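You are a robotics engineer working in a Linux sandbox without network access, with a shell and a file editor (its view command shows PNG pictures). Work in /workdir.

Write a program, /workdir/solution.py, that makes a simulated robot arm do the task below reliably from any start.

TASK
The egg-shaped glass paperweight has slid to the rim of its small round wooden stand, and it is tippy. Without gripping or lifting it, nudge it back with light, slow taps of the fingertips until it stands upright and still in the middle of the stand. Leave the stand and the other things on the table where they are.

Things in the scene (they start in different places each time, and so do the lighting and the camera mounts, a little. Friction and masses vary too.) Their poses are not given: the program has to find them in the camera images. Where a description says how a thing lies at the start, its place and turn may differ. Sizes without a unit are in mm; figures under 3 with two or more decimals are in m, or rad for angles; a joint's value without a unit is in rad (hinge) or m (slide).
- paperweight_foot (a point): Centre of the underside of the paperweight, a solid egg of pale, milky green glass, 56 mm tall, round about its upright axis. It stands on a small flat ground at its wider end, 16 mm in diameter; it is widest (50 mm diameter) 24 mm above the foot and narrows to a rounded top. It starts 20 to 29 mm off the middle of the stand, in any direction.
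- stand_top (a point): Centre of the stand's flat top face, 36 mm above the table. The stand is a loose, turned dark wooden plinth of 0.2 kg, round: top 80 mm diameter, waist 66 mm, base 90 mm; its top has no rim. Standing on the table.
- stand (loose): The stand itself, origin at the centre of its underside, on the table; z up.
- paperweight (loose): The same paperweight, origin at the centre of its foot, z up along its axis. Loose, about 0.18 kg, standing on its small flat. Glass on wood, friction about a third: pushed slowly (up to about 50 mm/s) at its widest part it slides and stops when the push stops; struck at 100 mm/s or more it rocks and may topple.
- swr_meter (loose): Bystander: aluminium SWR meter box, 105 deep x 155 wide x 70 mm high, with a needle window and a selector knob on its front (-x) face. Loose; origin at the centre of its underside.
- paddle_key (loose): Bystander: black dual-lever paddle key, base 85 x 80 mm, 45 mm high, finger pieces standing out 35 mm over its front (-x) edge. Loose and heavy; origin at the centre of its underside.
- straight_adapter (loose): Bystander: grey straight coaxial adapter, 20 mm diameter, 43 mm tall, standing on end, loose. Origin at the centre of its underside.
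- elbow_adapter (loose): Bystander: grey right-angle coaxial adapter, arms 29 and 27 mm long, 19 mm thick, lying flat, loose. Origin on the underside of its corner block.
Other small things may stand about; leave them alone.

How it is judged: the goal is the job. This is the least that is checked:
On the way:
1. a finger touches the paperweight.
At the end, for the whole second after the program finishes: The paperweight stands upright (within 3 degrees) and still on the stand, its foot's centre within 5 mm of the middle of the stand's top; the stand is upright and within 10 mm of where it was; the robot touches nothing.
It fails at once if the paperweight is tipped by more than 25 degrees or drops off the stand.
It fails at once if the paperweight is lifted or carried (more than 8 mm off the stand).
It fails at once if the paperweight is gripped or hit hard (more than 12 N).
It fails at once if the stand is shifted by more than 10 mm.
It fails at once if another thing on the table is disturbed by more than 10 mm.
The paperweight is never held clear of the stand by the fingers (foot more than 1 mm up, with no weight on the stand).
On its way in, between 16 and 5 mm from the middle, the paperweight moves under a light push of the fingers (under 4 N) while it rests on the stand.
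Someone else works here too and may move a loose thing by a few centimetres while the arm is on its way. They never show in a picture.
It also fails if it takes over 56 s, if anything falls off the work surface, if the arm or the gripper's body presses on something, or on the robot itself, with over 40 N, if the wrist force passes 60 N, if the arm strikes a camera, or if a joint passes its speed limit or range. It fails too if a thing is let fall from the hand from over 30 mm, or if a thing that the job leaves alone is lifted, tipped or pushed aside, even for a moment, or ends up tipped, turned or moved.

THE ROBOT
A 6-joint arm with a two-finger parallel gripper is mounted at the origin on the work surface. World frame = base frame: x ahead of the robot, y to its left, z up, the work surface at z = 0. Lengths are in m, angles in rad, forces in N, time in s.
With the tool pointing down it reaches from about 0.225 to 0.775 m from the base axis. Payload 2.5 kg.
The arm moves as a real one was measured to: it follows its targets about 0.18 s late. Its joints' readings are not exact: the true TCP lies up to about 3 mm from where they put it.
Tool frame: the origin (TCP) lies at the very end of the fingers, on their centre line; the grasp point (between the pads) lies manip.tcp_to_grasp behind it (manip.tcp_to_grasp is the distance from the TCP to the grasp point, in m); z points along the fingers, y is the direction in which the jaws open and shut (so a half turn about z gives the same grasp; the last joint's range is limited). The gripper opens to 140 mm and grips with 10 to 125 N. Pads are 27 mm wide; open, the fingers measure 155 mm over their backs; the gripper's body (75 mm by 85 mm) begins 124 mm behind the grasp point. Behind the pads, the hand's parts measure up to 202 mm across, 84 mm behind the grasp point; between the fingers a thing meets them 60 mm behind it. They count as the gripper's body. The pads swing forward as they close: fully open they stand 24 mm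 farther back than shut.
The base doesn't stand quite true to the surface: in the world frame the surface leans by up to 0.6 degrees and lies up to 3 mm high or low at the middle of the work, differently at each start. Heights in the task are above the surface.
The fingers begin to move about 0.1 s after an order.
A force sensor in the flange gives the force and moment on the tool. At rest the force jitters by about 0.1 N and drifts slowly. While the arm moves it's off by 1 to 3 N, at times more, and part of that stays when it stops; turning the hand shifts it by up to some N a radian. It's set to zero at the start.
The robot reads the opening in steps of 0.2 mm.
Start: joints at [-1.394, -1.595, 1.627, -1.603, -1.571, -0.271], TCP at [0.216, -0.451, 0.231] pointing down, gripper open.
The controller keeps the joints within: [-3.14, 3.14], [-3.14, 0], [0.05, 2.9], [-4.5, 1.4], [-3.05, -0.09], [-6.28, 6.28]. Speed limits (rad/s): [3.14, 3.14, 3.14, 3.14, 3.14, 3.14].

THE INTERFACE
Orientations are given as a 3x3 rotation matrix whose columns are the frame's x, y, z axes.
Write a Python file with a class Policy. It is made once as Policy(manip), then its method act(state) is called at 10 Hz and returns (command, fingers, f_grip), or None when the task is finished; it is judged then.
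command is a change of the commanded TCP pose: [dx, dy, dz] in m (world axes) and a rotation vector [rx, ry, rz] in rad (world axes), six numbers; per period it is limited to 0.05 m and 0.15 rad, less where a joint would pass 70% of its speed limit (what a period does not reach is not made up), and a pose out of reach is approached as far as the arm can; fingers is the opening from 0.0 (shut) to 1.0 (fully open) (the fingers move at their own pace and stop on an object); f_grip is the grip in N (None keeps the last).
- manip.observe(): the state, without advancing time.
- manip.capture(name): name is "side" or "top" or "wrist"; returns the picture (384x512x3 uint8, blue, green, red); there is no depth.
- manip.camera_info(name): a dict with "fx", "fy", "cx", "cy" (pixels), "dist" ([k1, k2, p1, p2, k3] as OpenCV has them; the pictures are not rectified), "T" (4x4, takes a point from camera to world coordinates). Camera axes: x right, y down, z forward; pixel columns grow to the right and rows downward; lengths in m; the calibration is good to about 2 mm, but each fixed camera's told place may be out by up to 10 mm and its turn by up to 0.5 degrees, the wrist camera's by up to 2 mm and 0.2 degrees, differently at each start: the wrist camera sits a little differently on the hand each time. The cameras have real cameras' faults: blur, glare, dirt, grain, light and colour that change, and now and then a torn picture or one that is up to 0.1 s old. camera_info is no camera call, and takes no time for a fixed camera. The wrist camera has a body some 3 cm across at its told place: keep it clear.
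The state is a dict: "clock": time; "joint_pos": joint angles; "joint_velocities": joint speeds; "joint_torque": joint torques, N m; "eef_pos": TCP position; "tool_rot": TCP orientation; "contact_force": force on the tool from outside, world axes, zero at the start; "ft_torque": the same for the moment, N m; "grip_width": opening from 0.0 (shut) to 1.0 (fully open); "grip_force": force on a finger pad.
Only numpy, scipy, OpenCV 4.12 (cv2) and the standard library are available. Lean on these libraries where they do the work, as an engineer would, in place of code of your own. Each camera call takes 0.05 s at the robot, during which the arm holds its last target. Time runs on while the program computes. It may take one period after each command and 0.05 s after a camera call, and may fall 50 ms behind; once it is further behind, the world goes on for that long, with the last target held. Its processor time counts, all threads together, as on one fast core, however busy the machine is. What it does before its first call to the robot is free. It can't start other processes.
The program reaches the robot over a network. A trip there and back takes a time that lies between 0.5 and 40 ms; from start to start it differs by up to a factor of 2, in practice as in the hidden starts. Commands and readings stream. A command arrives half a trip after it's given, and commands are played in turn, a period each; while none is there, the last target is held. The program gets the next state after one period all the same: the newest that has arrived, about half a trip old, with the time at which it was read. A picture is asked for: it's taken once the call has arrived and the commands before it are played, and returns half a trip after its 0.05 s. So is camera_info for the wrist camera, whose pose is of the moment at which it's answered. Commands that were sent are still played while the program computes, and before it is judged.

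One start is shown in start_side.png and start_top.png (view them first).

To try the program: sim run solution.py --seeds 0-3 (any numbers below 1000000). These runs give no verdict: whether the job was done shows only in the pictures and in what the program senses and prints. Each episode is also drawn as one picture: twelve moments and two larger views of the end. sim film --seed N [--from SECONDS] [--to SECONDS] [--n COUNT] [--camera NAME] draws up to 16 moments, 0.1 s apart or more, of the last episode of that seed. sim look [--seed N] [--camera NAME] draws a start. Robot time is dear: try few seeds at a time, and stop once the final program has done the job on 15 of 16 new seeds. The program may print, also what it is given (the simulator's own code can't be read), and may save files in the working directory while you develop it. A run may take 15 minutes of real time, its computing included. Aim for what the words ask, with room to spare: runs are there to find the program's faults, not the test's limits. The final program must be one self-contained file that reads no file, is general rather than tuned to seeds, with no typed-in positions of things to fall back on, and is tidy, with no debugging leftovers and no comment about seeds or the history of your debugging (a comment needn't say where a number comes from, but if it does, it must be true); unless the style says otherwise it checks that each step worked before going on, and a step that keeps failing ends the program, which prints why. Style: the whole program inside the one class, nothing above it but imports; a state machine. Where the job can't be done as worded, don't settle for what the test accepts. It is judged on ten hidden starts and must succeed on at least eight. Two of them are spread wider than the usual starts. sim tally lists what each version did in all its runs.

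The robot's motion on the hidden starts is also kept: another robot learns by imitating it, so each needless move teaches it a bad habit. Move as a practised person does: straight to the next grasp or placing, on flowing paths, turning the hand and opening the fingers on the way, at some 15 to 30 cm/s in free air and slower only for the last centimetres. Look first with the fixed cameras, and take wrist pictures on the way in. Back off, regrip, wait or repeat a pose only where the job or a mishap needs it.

View /workdir/start_side.png

View /workdir/start_top.png

```bash
cd /workdir; ls -la; sim --help; sim run --help; sim look --help; sim film --help; nproc; python3 -c "import cv2,scipy;print(cv2.__version__,scipy.__version__)"
```

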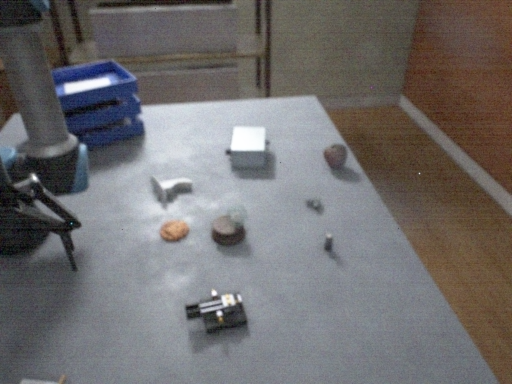

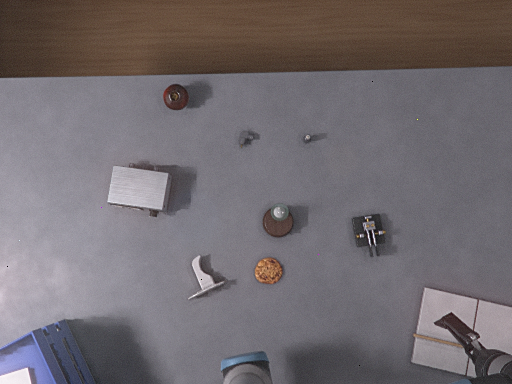

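```text
total 640
drwxr-xr-x  3 agent agent   4096 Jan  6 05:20 .
drwxr-xr-x 23 root  root    4096 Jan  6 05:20 ..
drwxr-xr-x  2 agent agent   4096 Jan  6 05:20 pics
-rw-r--r--  1 agent agent 321838 Jan  1  1970 start_side.png
-rw-r--r--  1 agent agent 318827 Jan  1  1970 start_top.png
usage: sim [-h] {run,look,film,tally} ...

positional arguments:
  {run,look,film,tally}

options:
  -h, --help            show this help message and exit
usage: sim run [-h] [--seeds SEEDS] [--film] program

positional arguments:
  program

options:
  -h, --help     show this help message and exit
  --seeds SEEDS
  --film
usage: sim look [-h] [--seed SEED] [--camera CAMERA]

options:
  -h, --help       show this help message and exit
  --seed SEED
  --camera CAMERA
usage: sim film [-h] [--seed SEED] [--from START] [--to STOP] [--n N]
                [--camera CAMERA]

options:
  -h, --help       show this help message and exit
  --seed SEED
  --from START
  --to STOP
  --n N
  --camera CAMERA
4
4.12.0 1.16.1
```

```bash
cd /workdir; ls pics; for s in 1 2; do sim look --seed $s; done; sim look --seed 1 --camera wrist; ls pics; sim tally
```

```text
picture: /workdir/pics/look_1.png
picture: /workdir/pics/look_2.png
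picture: /workdir/pics/look_3.png
look_1.png
look_2.png
look_3.png
no runs yet
```

View /workdir/pics/look_1.png

View /workdir/pics/look_2.png

View /workdir/pics/look_3.png

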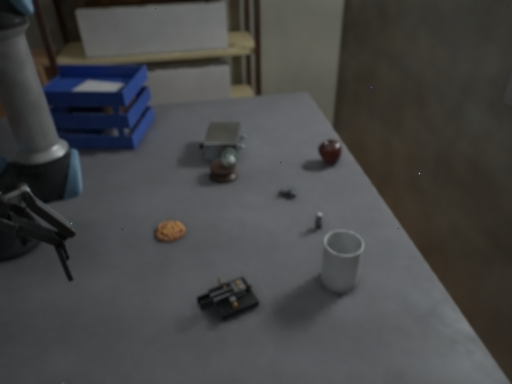

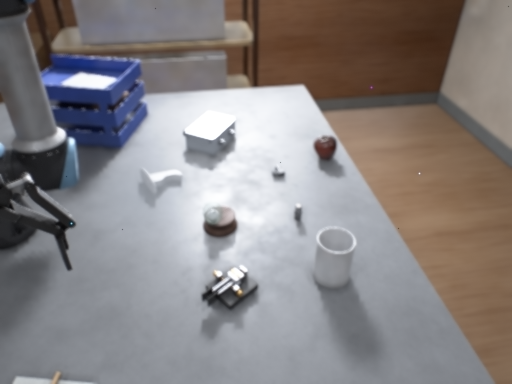

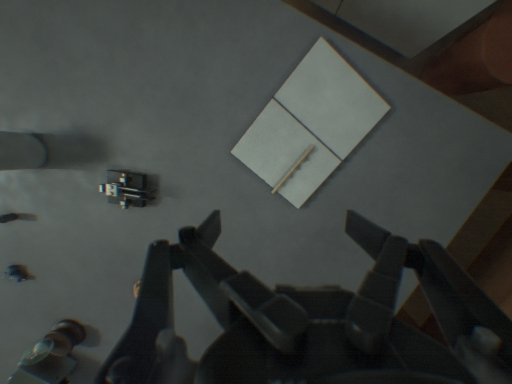

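```bash
cd /workdir; mkdir -p d; cat > probe.py <<'E'
import numpy as np, cv2, pickle, glob, time
class Policy:
    def __init__(s, m):
        s.m=m
    def act(s, st):
        m=s.m
        D={'st':st,'g':m.tcp_to_grasp}
        for n in ['top','side','wrist']:
            D[n]=[m.capture(n) for _ in range(2 if n=='top' else 1)]; D[n+'_i']=m.camera_info(n)
        k=len(glob.glob('/workdir/d/p*.pkl'))
        f='/workdir/d/p%03d_%d.pkl'%(k,int(D['top'][0].sum())%10000)
        pickle.dump(D,open(f,'wb'))
        print(f)
        if k<1:
            print(st,D['g'],[a for a in dir(m) if a[0]!='_'])
            for n in ['top','side','wrist']: print(n,D[n+'_i'])
        return None
E
sim run probe.py --seeds 0-11
```

```text
seed 0: ran (1.68 s)
  peaks (forces smoothed over 0.04 s; joint_speed as a share of its limit): {'wrist_N': 0.04, 'joint_speed': 0.0}
  printed:
    /workdir/d/p003_4999.pkl
seed 1: ran (1.62 s)
  peaks (forces smoothed over 0.04 s; joint_speed as a share of its limit): {'wrist_N': 0.02, 'joint_speed': 0.0}
  printed:
    /workdir/d/p000_3235.pkl
    {'clock': 0.0, 'joint_pos': array([-1.394304, -1.5945  ,  1.6272  , -1.6035  , -1.5708  , -0.271296]), 'joint_velocities': array([-0.00027498,  0.00054274, -0.00308275,  0.00077963,  0.00287073,
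            0.00230557]), 'joint_torque': array([  0.21955911, -22.53761156, -23.68243745,  -2.67811217,
             0.05311511,   0.0387574 ]), 'eef_pos': array([ 0.21649608, -0.45070822,  0.23119886]), 'tool_rot': array([[ 4.32972977e-01, -9.01406901e-01, -2.97121204e-06],
           [-9.01406901e-01, -4.32972977e-01, -4.26107621e-06],
           [ 2.55450898e-06,  4.52320189e-06, -1.00000000e+00]]), 'contact_force': array([0., 0., 0.]), 'ft_torque': array([0.00545713, 0.00363788, 0.00205631]), 'grip_force': 0.0, 'grip_width': 0.9996} 0.0188 ['MotionError', 'camera_info', 'capture', 'observe', 'tcp_to_grasp']
    top {'fx': 485.03999999999996, 'fy': 485.03999999999996, 'cx': 253.1, 'cy': 195.9, 'dist': array([0.0227, 0.    , 0.    , 0.    , 0.    ]), 'T': array([[-0.0198743 , -0.98902691,  0.14639255,  0.42730014],
           [-0.99978206,  0.02059558,  0.00341286,  0.0189332 ],
           [-0.00639045, -0.14629282, -0.98922069,  1.39071383],
           [ 0.        ,  0.        ,  0.        ,  1.        ]])}
    side {'fx': 428.224, 'fy': 428.224, 'cx': 255.5, 'cy': 191.5, 'dist': array([0., 0., 0., 0., 0.]), 'T': array([[ 0.98531242, -0.12318681,  0.11825581,  0.49757158],
           [-0.16763725, -0.56593641,  0.80722595, -0.9107244 ],
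           [-0.03251432, -0.81519383, -0.57827488,  0.71117873],
           [ 0.        ,  0.        ,  0.        ,  1.        ]])}
    wrist {'fx': 187.1035255354201, 'fy': 186.75558484349256, 'cx': 264.0593410214168, 'cy': 196.04853377265238, 'dist': array([0., 0., 0., 0., 0.]), 'T': array([[-9.01059457e-01, -4.23503210e-01, -9.34713141e-02,
             2.68149620e-01],
           [-4.33695575e-01,  8.79853471e-01,  1.94334808e-01,
            -5.04393376e-01],
           [-6.03548057e-05,  2.15645312e-01, -9.76471759e-01,
             4.55351941e-01],
           [ 0.00000000e+00,  0.00000000e+00,  0.00000000e+00,
             1.00000000e+00]])}
seed 2: ran (1.6 s)
  peaks (forces smoothed over 0.04 s; joint_speed as a share of its limit): {'wrist_N': 0.02, 'joint_speed': 0.0}
  printed:
    /workdir/d/p001_490.pkl
seed 3: ran (1.69 s)
  peaks (forces smoothed over 0.04 s; joint_speed as a share of its limit): {'wrist_N': 0.02, 'joint_speed': 0.0}
  printed:
    /workdir/d/p002_2820.pkl
seed 4: ran (1.61 s)
  peaks (forces smoothed over 0.04 s; joint_speed as a share of its limit): {'wrist_N': 0.04, 'joint_speed': 0.0}
  printed:
    /workdir/d/p005_2632.pkl
seed 5: ran (1.63 s)
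  peaks (forces smoothed over 0.04 s; joint_speed as a share of its limit): {'wrist_N': 0.04, 'joint_speed': 0.0}
  printed:
    /workdir/d/p004_9907.pkl
seed 6: ran (1.67 s)
  peaks (forces smoothed over 0.04 s; joint_speed as a share of its limit): {'wrist_N': 0.02, 'joint_speed': 0.0}
  printed:
    /workdir/d/p007_633.pkl
seed 7: ran (1.67 s)
  peaks (forces smoothed over 0.04 s; joint_speed as a share of its limit): {'wrist_N': 0.01, 'joint_speed': 0.0}
  printed:
    /workdir/d/p006_134.pkl
seed 8: ran (1.63 s)
  peaks (forces smoothed over 0.04 s; joint_speed as a share of its limit): {'wrist_N': 0.03, 'joint_speed': 0.0}
  printed:
    /workdir/d/p008_5421.pkl
seed 9: ran (1.66 s)
  peaks (forces smoothed over 0.04 s; joint_speed as a share of its limit): {'wrist_N': 0.02, 'joint_speed': 0.0}
  printed:
    /workdir/d/p009_1203.pkl
seed 10: ran (1.62 s)
  peaks (forces smoothed over 0.04 s; joint_speed as a share of its limit): {'wrist_N': 0.02, 'joint_speed': 0.0}
  printed:
    /workdir/d/p010_4293.pkl
seed 11: ran (1.68 s)
  peaks (forces smoothed over 0.04 s; joint_speed as a share of its limit): {'wrist_N': 0.03, 'joint_speed': 0.0}
  printed:
    /workdir/d/p011_3484.pkl
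12 run
```

```bash
cd /workdir; i=0; for p in 003 000 001 002 005 004 007 006 008 009 010 011; do mv d/p${p}_*.pkl d/s$i.pkl; i=$((i+1)); done
cat > v.py <<'E'
import pickle,cv2,numpy as np
Ds=[pickle.load(open(f'd/s{i}.pkl','rb')) for i in range(12)]
for n in ['top','side']:
    cv2.imwrite(f'pics/m_{n}.png',np.vstack([np.hstack([Ds[r*4+c][n][0] for c in range(4)]) for r in range(3)]))
np.set_printoptions(precision=4,suppress=True)
for D in Ds[:5]:
    H=np.eye(4);H[:3,:3]=D['st']['tool_rot'];H[:3,3]=D['st']['eef_pos']
    print(np.linalg.inv(H)@D['wrist_i']['T'],D['wrist_i']['fx'],D['top_i']['T'][:3,3],D['top_i']['fx'])
E
python3 v.py
```

View /workdir/pics/m_top.png

View /workdir/pics/m_side.png

```text
[[ 0.0008 -0.9765 -0.2156  0.0708]
 [ 1.      0.0008  0.0001 -0.0233]
 [ 0.0001 -0.2156  0.9765 -0.2242]
 [ 0.      0.      0.      1.    ]] 187.1035255354201 [ 0.4385 -0.0016  1.3739] 485.03999999999996
[[ 0.0008 -0.9765 -0.2156  0.0708]
 [ 1.      0.0008  0.0001 -0.0233]
 [ 0.0001 -0.2156  0.9765 -0.2242]
 [ 0.      0.      0.      1.    ]] 187.1035255354201 [0.4273 0.0189 1.3907] 485.03999999999996
[[ 0.0008 -0.9765 -0.2156  0.0708]
 [ 1.      0.0008  0.0001 -0.0233]
 [ 0.0001 -0.2156  0.9765 -0.2242]
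 [ 0.      0.      0.      1.    ]] 187.1035255354201 [0.4283 0.0235 1.3981] 485.03999999999996
[[ 0.0008 -0.9765 -0.2156  0.0708]
 [ 1.      0.0008  0.0001 -0.0233]
 [ 0.0001 -0.2156  0.9765 -0.2242]
 [ 0.      0.      0.      1.    ]] 187.1035255354201 [0.4294 0.0126 1.3948] 485.03999999999996
[[ 0.0008 -0.9765 -0.2156  0.0708]
 [ 1.      0.0008  0.0001 -0.0233]
 [ 0.0001 -0.2156  0.9765 -0.2242]
 [ 0.      0.      0.      1.    ]] 187.1035255354201 [0.4258 0.0069 1.395 ] 485.03999999999996
```

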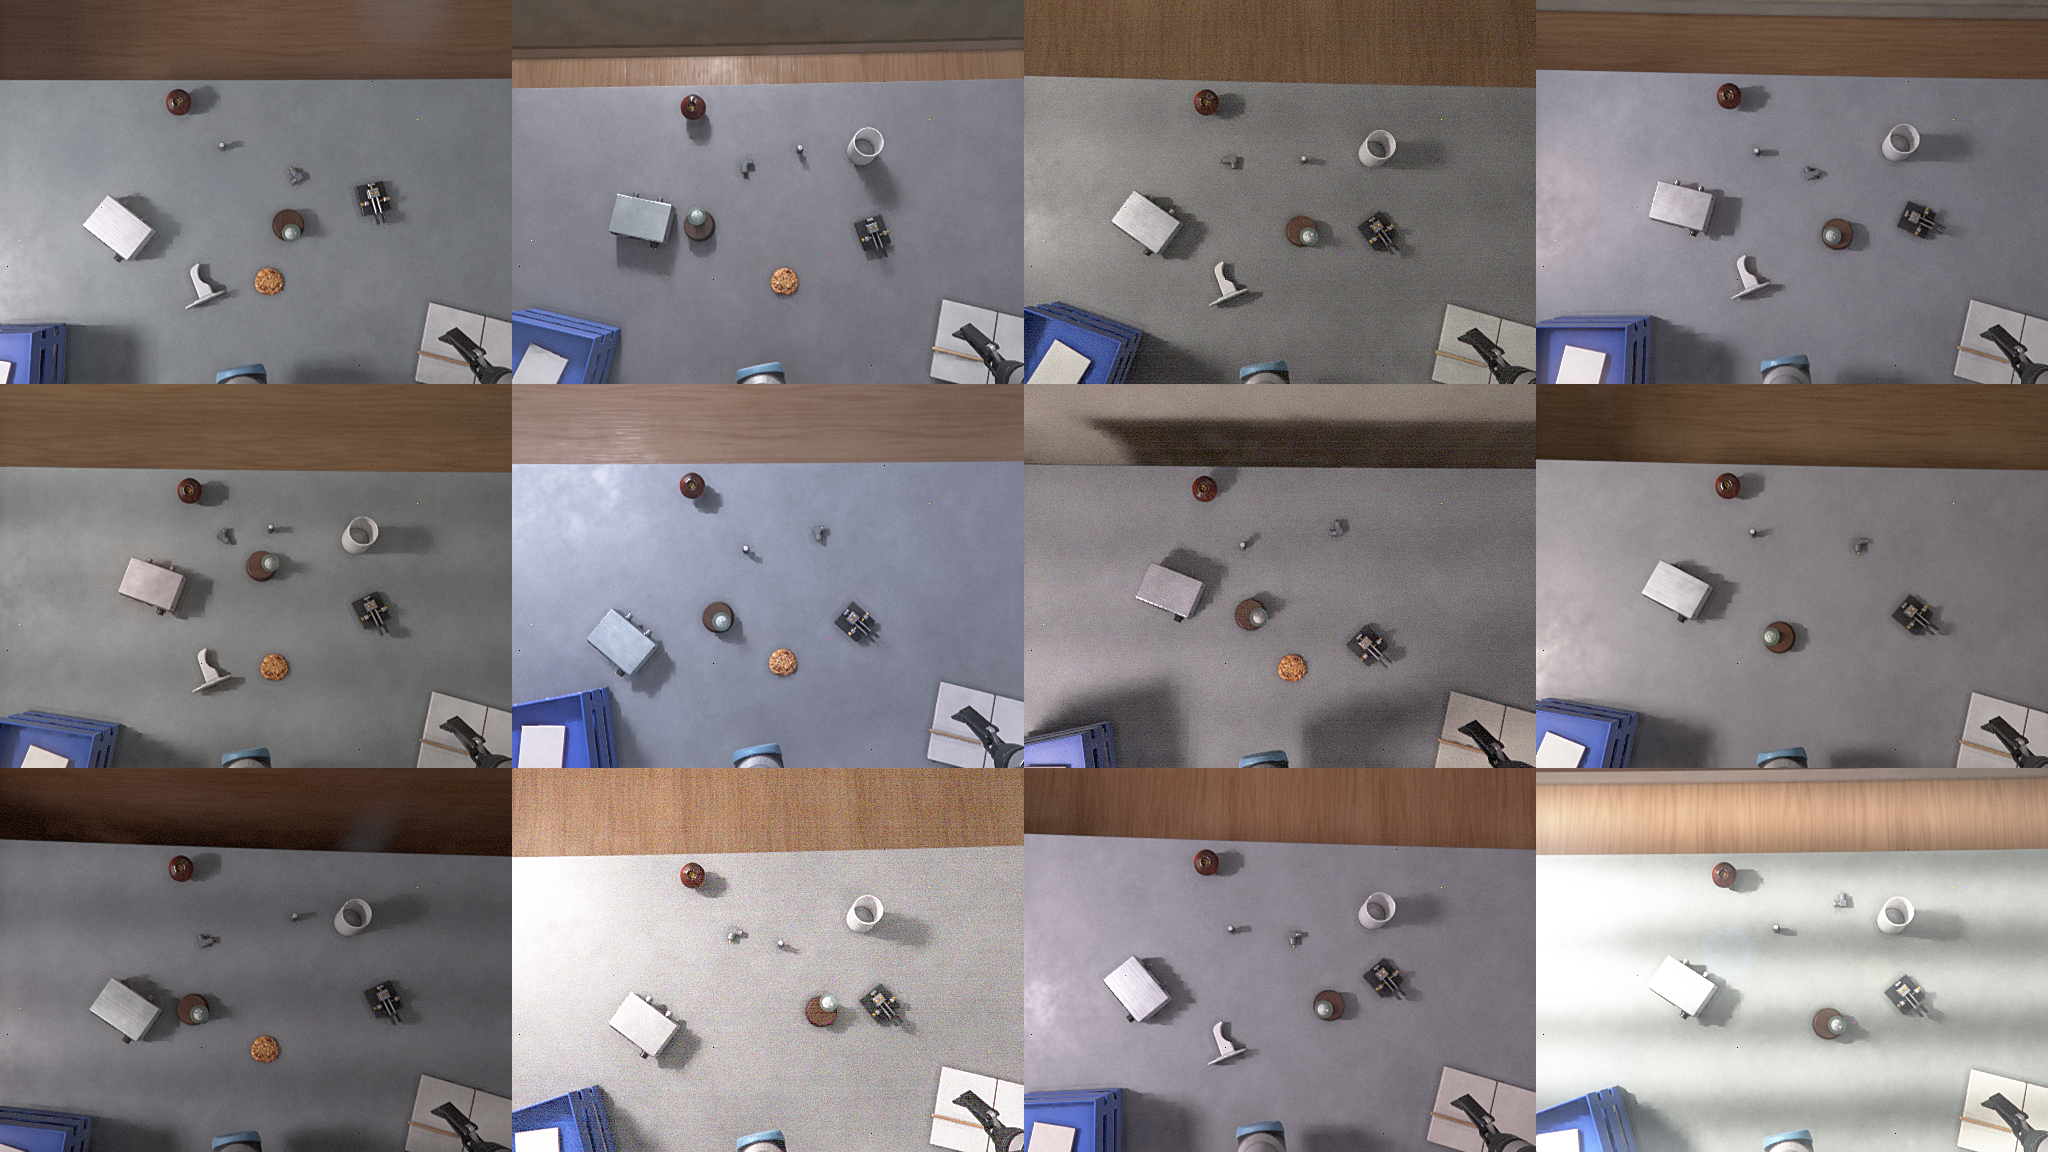

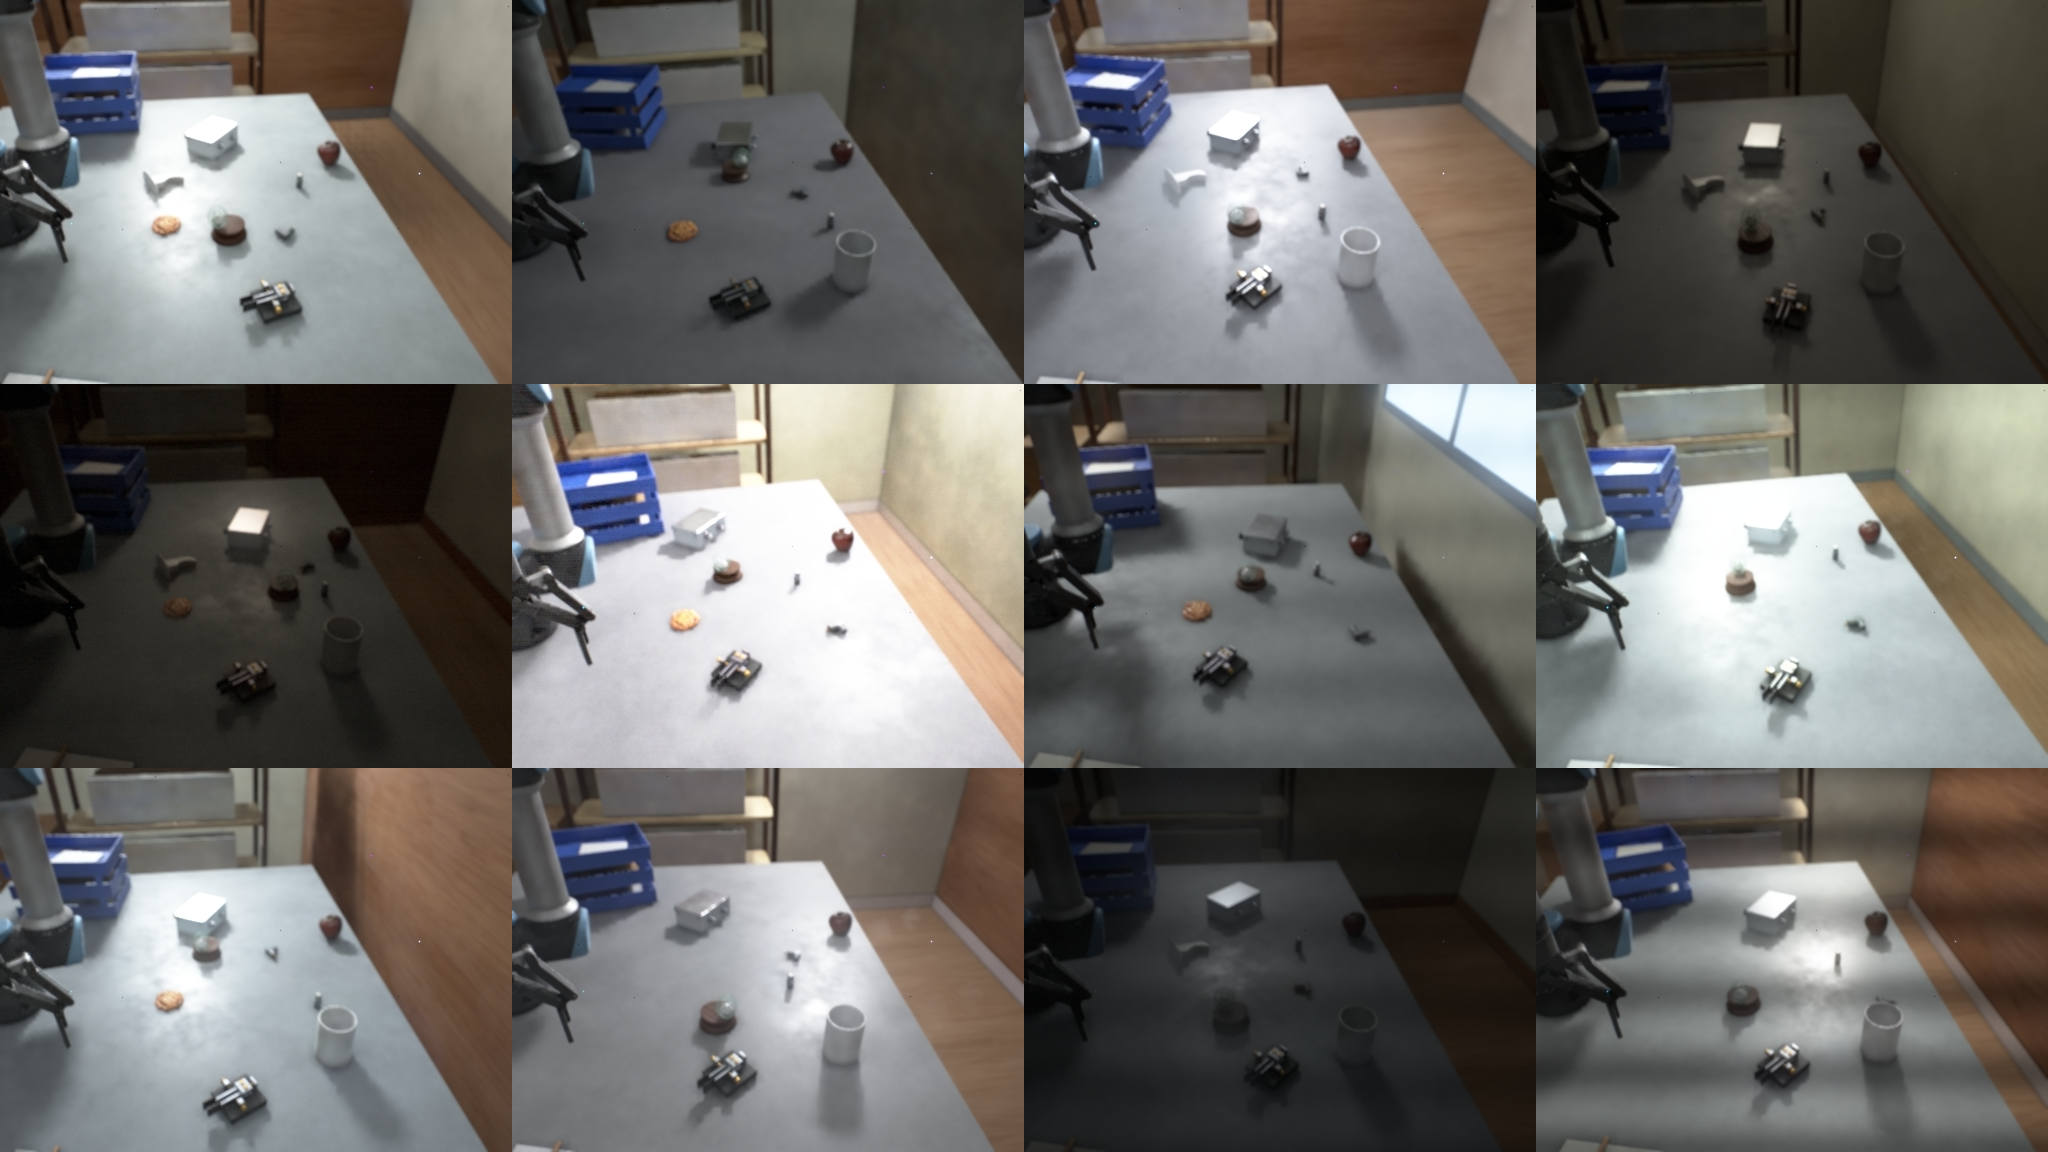

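```bash
cd /workdir; cat > v.py <<'E'
import pickle,cv2,numpy as np
Ds=[pickle.load(open(f'd/s{i}.pkl','rb')) for i in range(12)]
C=[(288,224),(699,226),(1302,231),(1837,234),(262,566),(718,617),(1251,614),(1779,637),(193,1009),(821,1011),(1329,1005),(1829,1024)]
t=[]
for D,(u,v) in zip(Ds,C):
    u%=512;v%=384
    t.append(cv2.resize(D['top'][0][v-32:v+32,u-32:u+32],None,fx=6,fy=6,interpolation=cv2.INTER_CUBIC))
    I=D['top_i'];r=I['T'][:3,:3]@[(u-I['cx'])/I['fx'],(v-I['cy'])/I['fy'],1];o=I['T'][:3,3]
    print((o+r*(0.036-o[2])/r[2]).round(3))
cv2.imwrite('pics/z.png',np.vstack([np.hstack(t[r*4:r*4+4]) for r in range(3)]))
cv2.imwrite('pics/m_w.png',np.vstack([np.hstack([Ds[r*4+c]['wrist'][0] for c in range(4)]) for r in range(3)]))
E
python3 v.py
```

View /workdir/pics/z.png

View /workdir/pics/m_w.png

```text
[ 0.557 -0.093  0.036]
[0.546 0.21  0.036]
[ 0.543 -0.066  0.036]
[ 0.51  -0.112  0.036]
[ 0.673 -0.002  0.036]
[0.522 0.138 0.036]
[0.541 0.07  0.036]
[0.471 0.049 0.036]
[0.503 0.157 0.036]
[ 0.508 -0.141  0.036]
[ 0.498 -0.147  0.036]
[ 0.454 -0.086  0.036]
```

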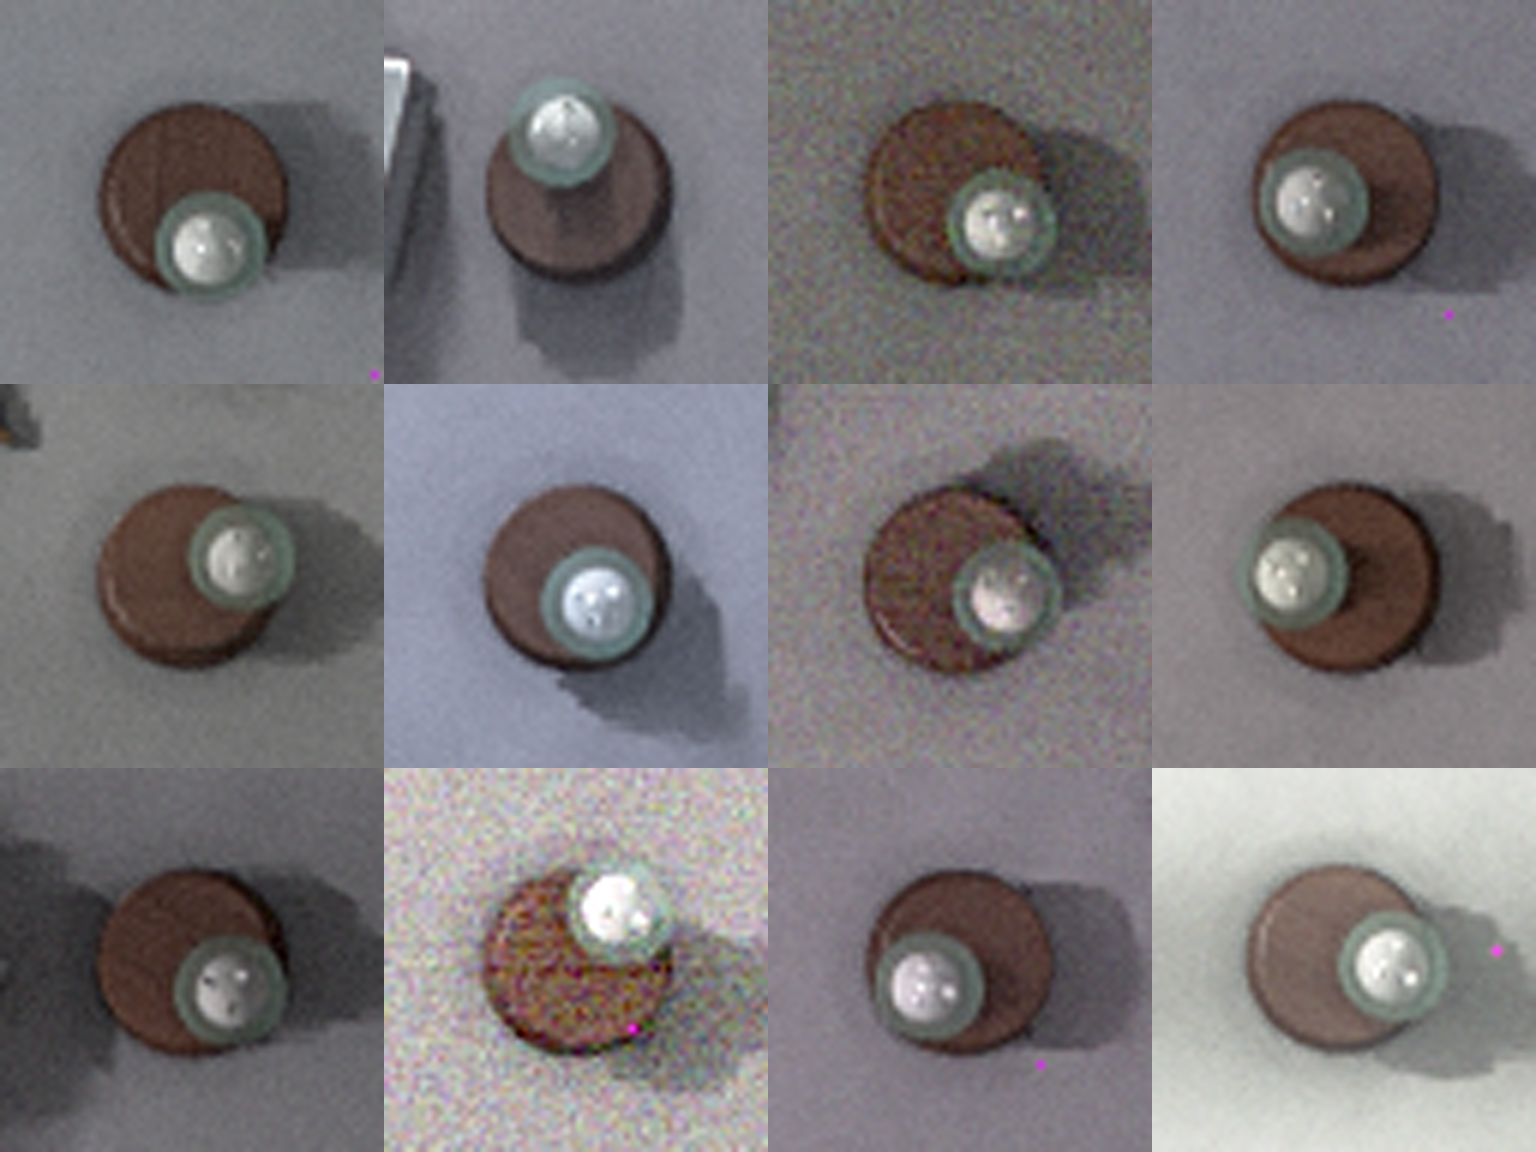

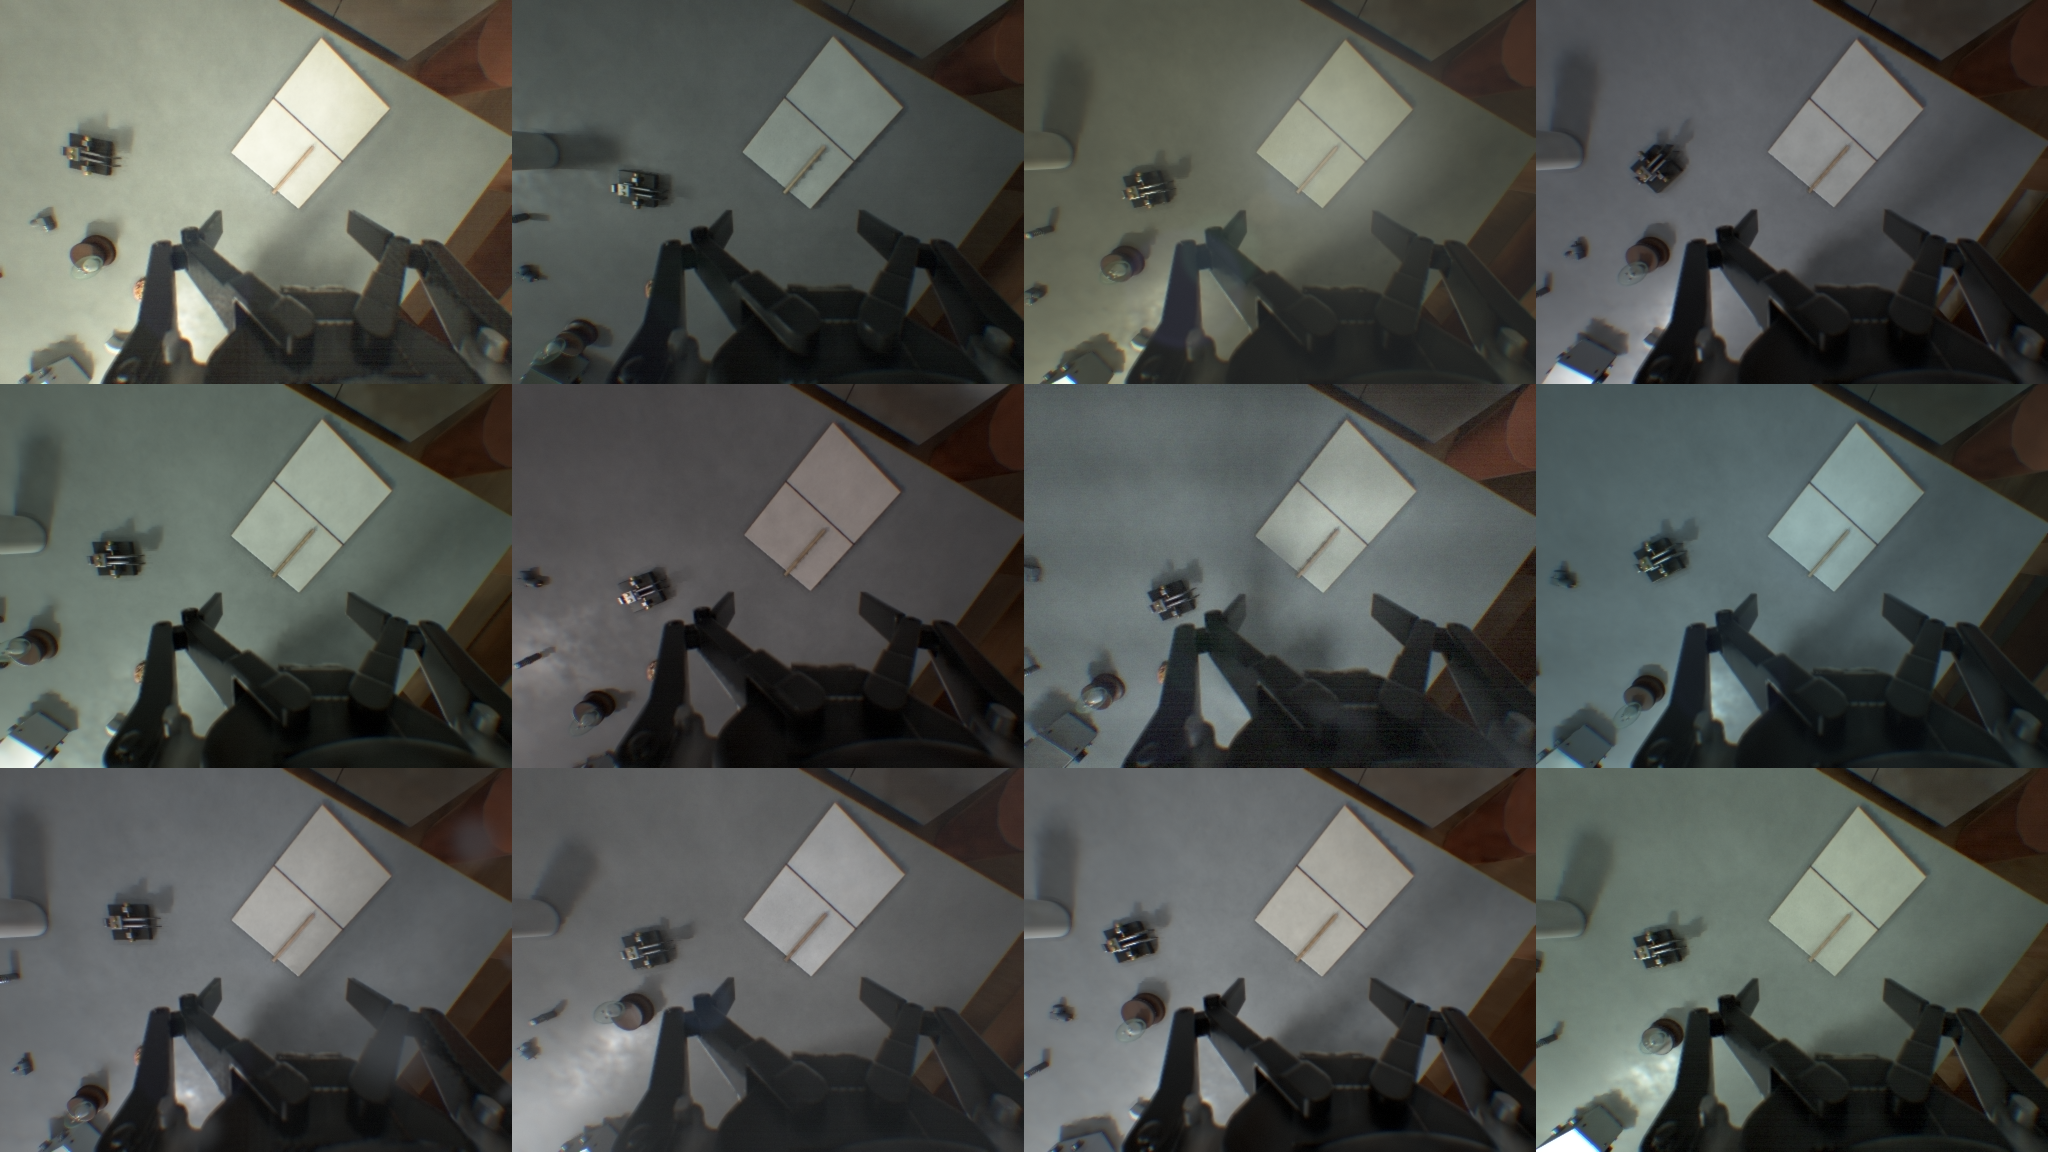

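```bash
cd /workdir; mkdir -p tops; time (for s in $(seq 100 159); do f=$(sim look --seed $s --camera top | sed 's/picture: //'); mv $f tops/t$s.png; done); python3 -c "
import cv2,numpy as np
I=[cv2.imread(f'tops/t{s}.png') for s in range(100,160)];print(I[0].shape)
I=[i[90:320,90:430] for i in I]
for k in range(2): cv2.imwrite(f'pics/mt{k}.png',np.vstack([np.hstack(I[k*30+r*5:k*30+r*5+5]) for r in range(6)]))"
```

View /workdir/pics/mt0.png

View /workdir/pics/mt1.png

```text
(384, 512, 3)

real	1m38.847s
user	0m1.491s
sys	0m0.441s
```

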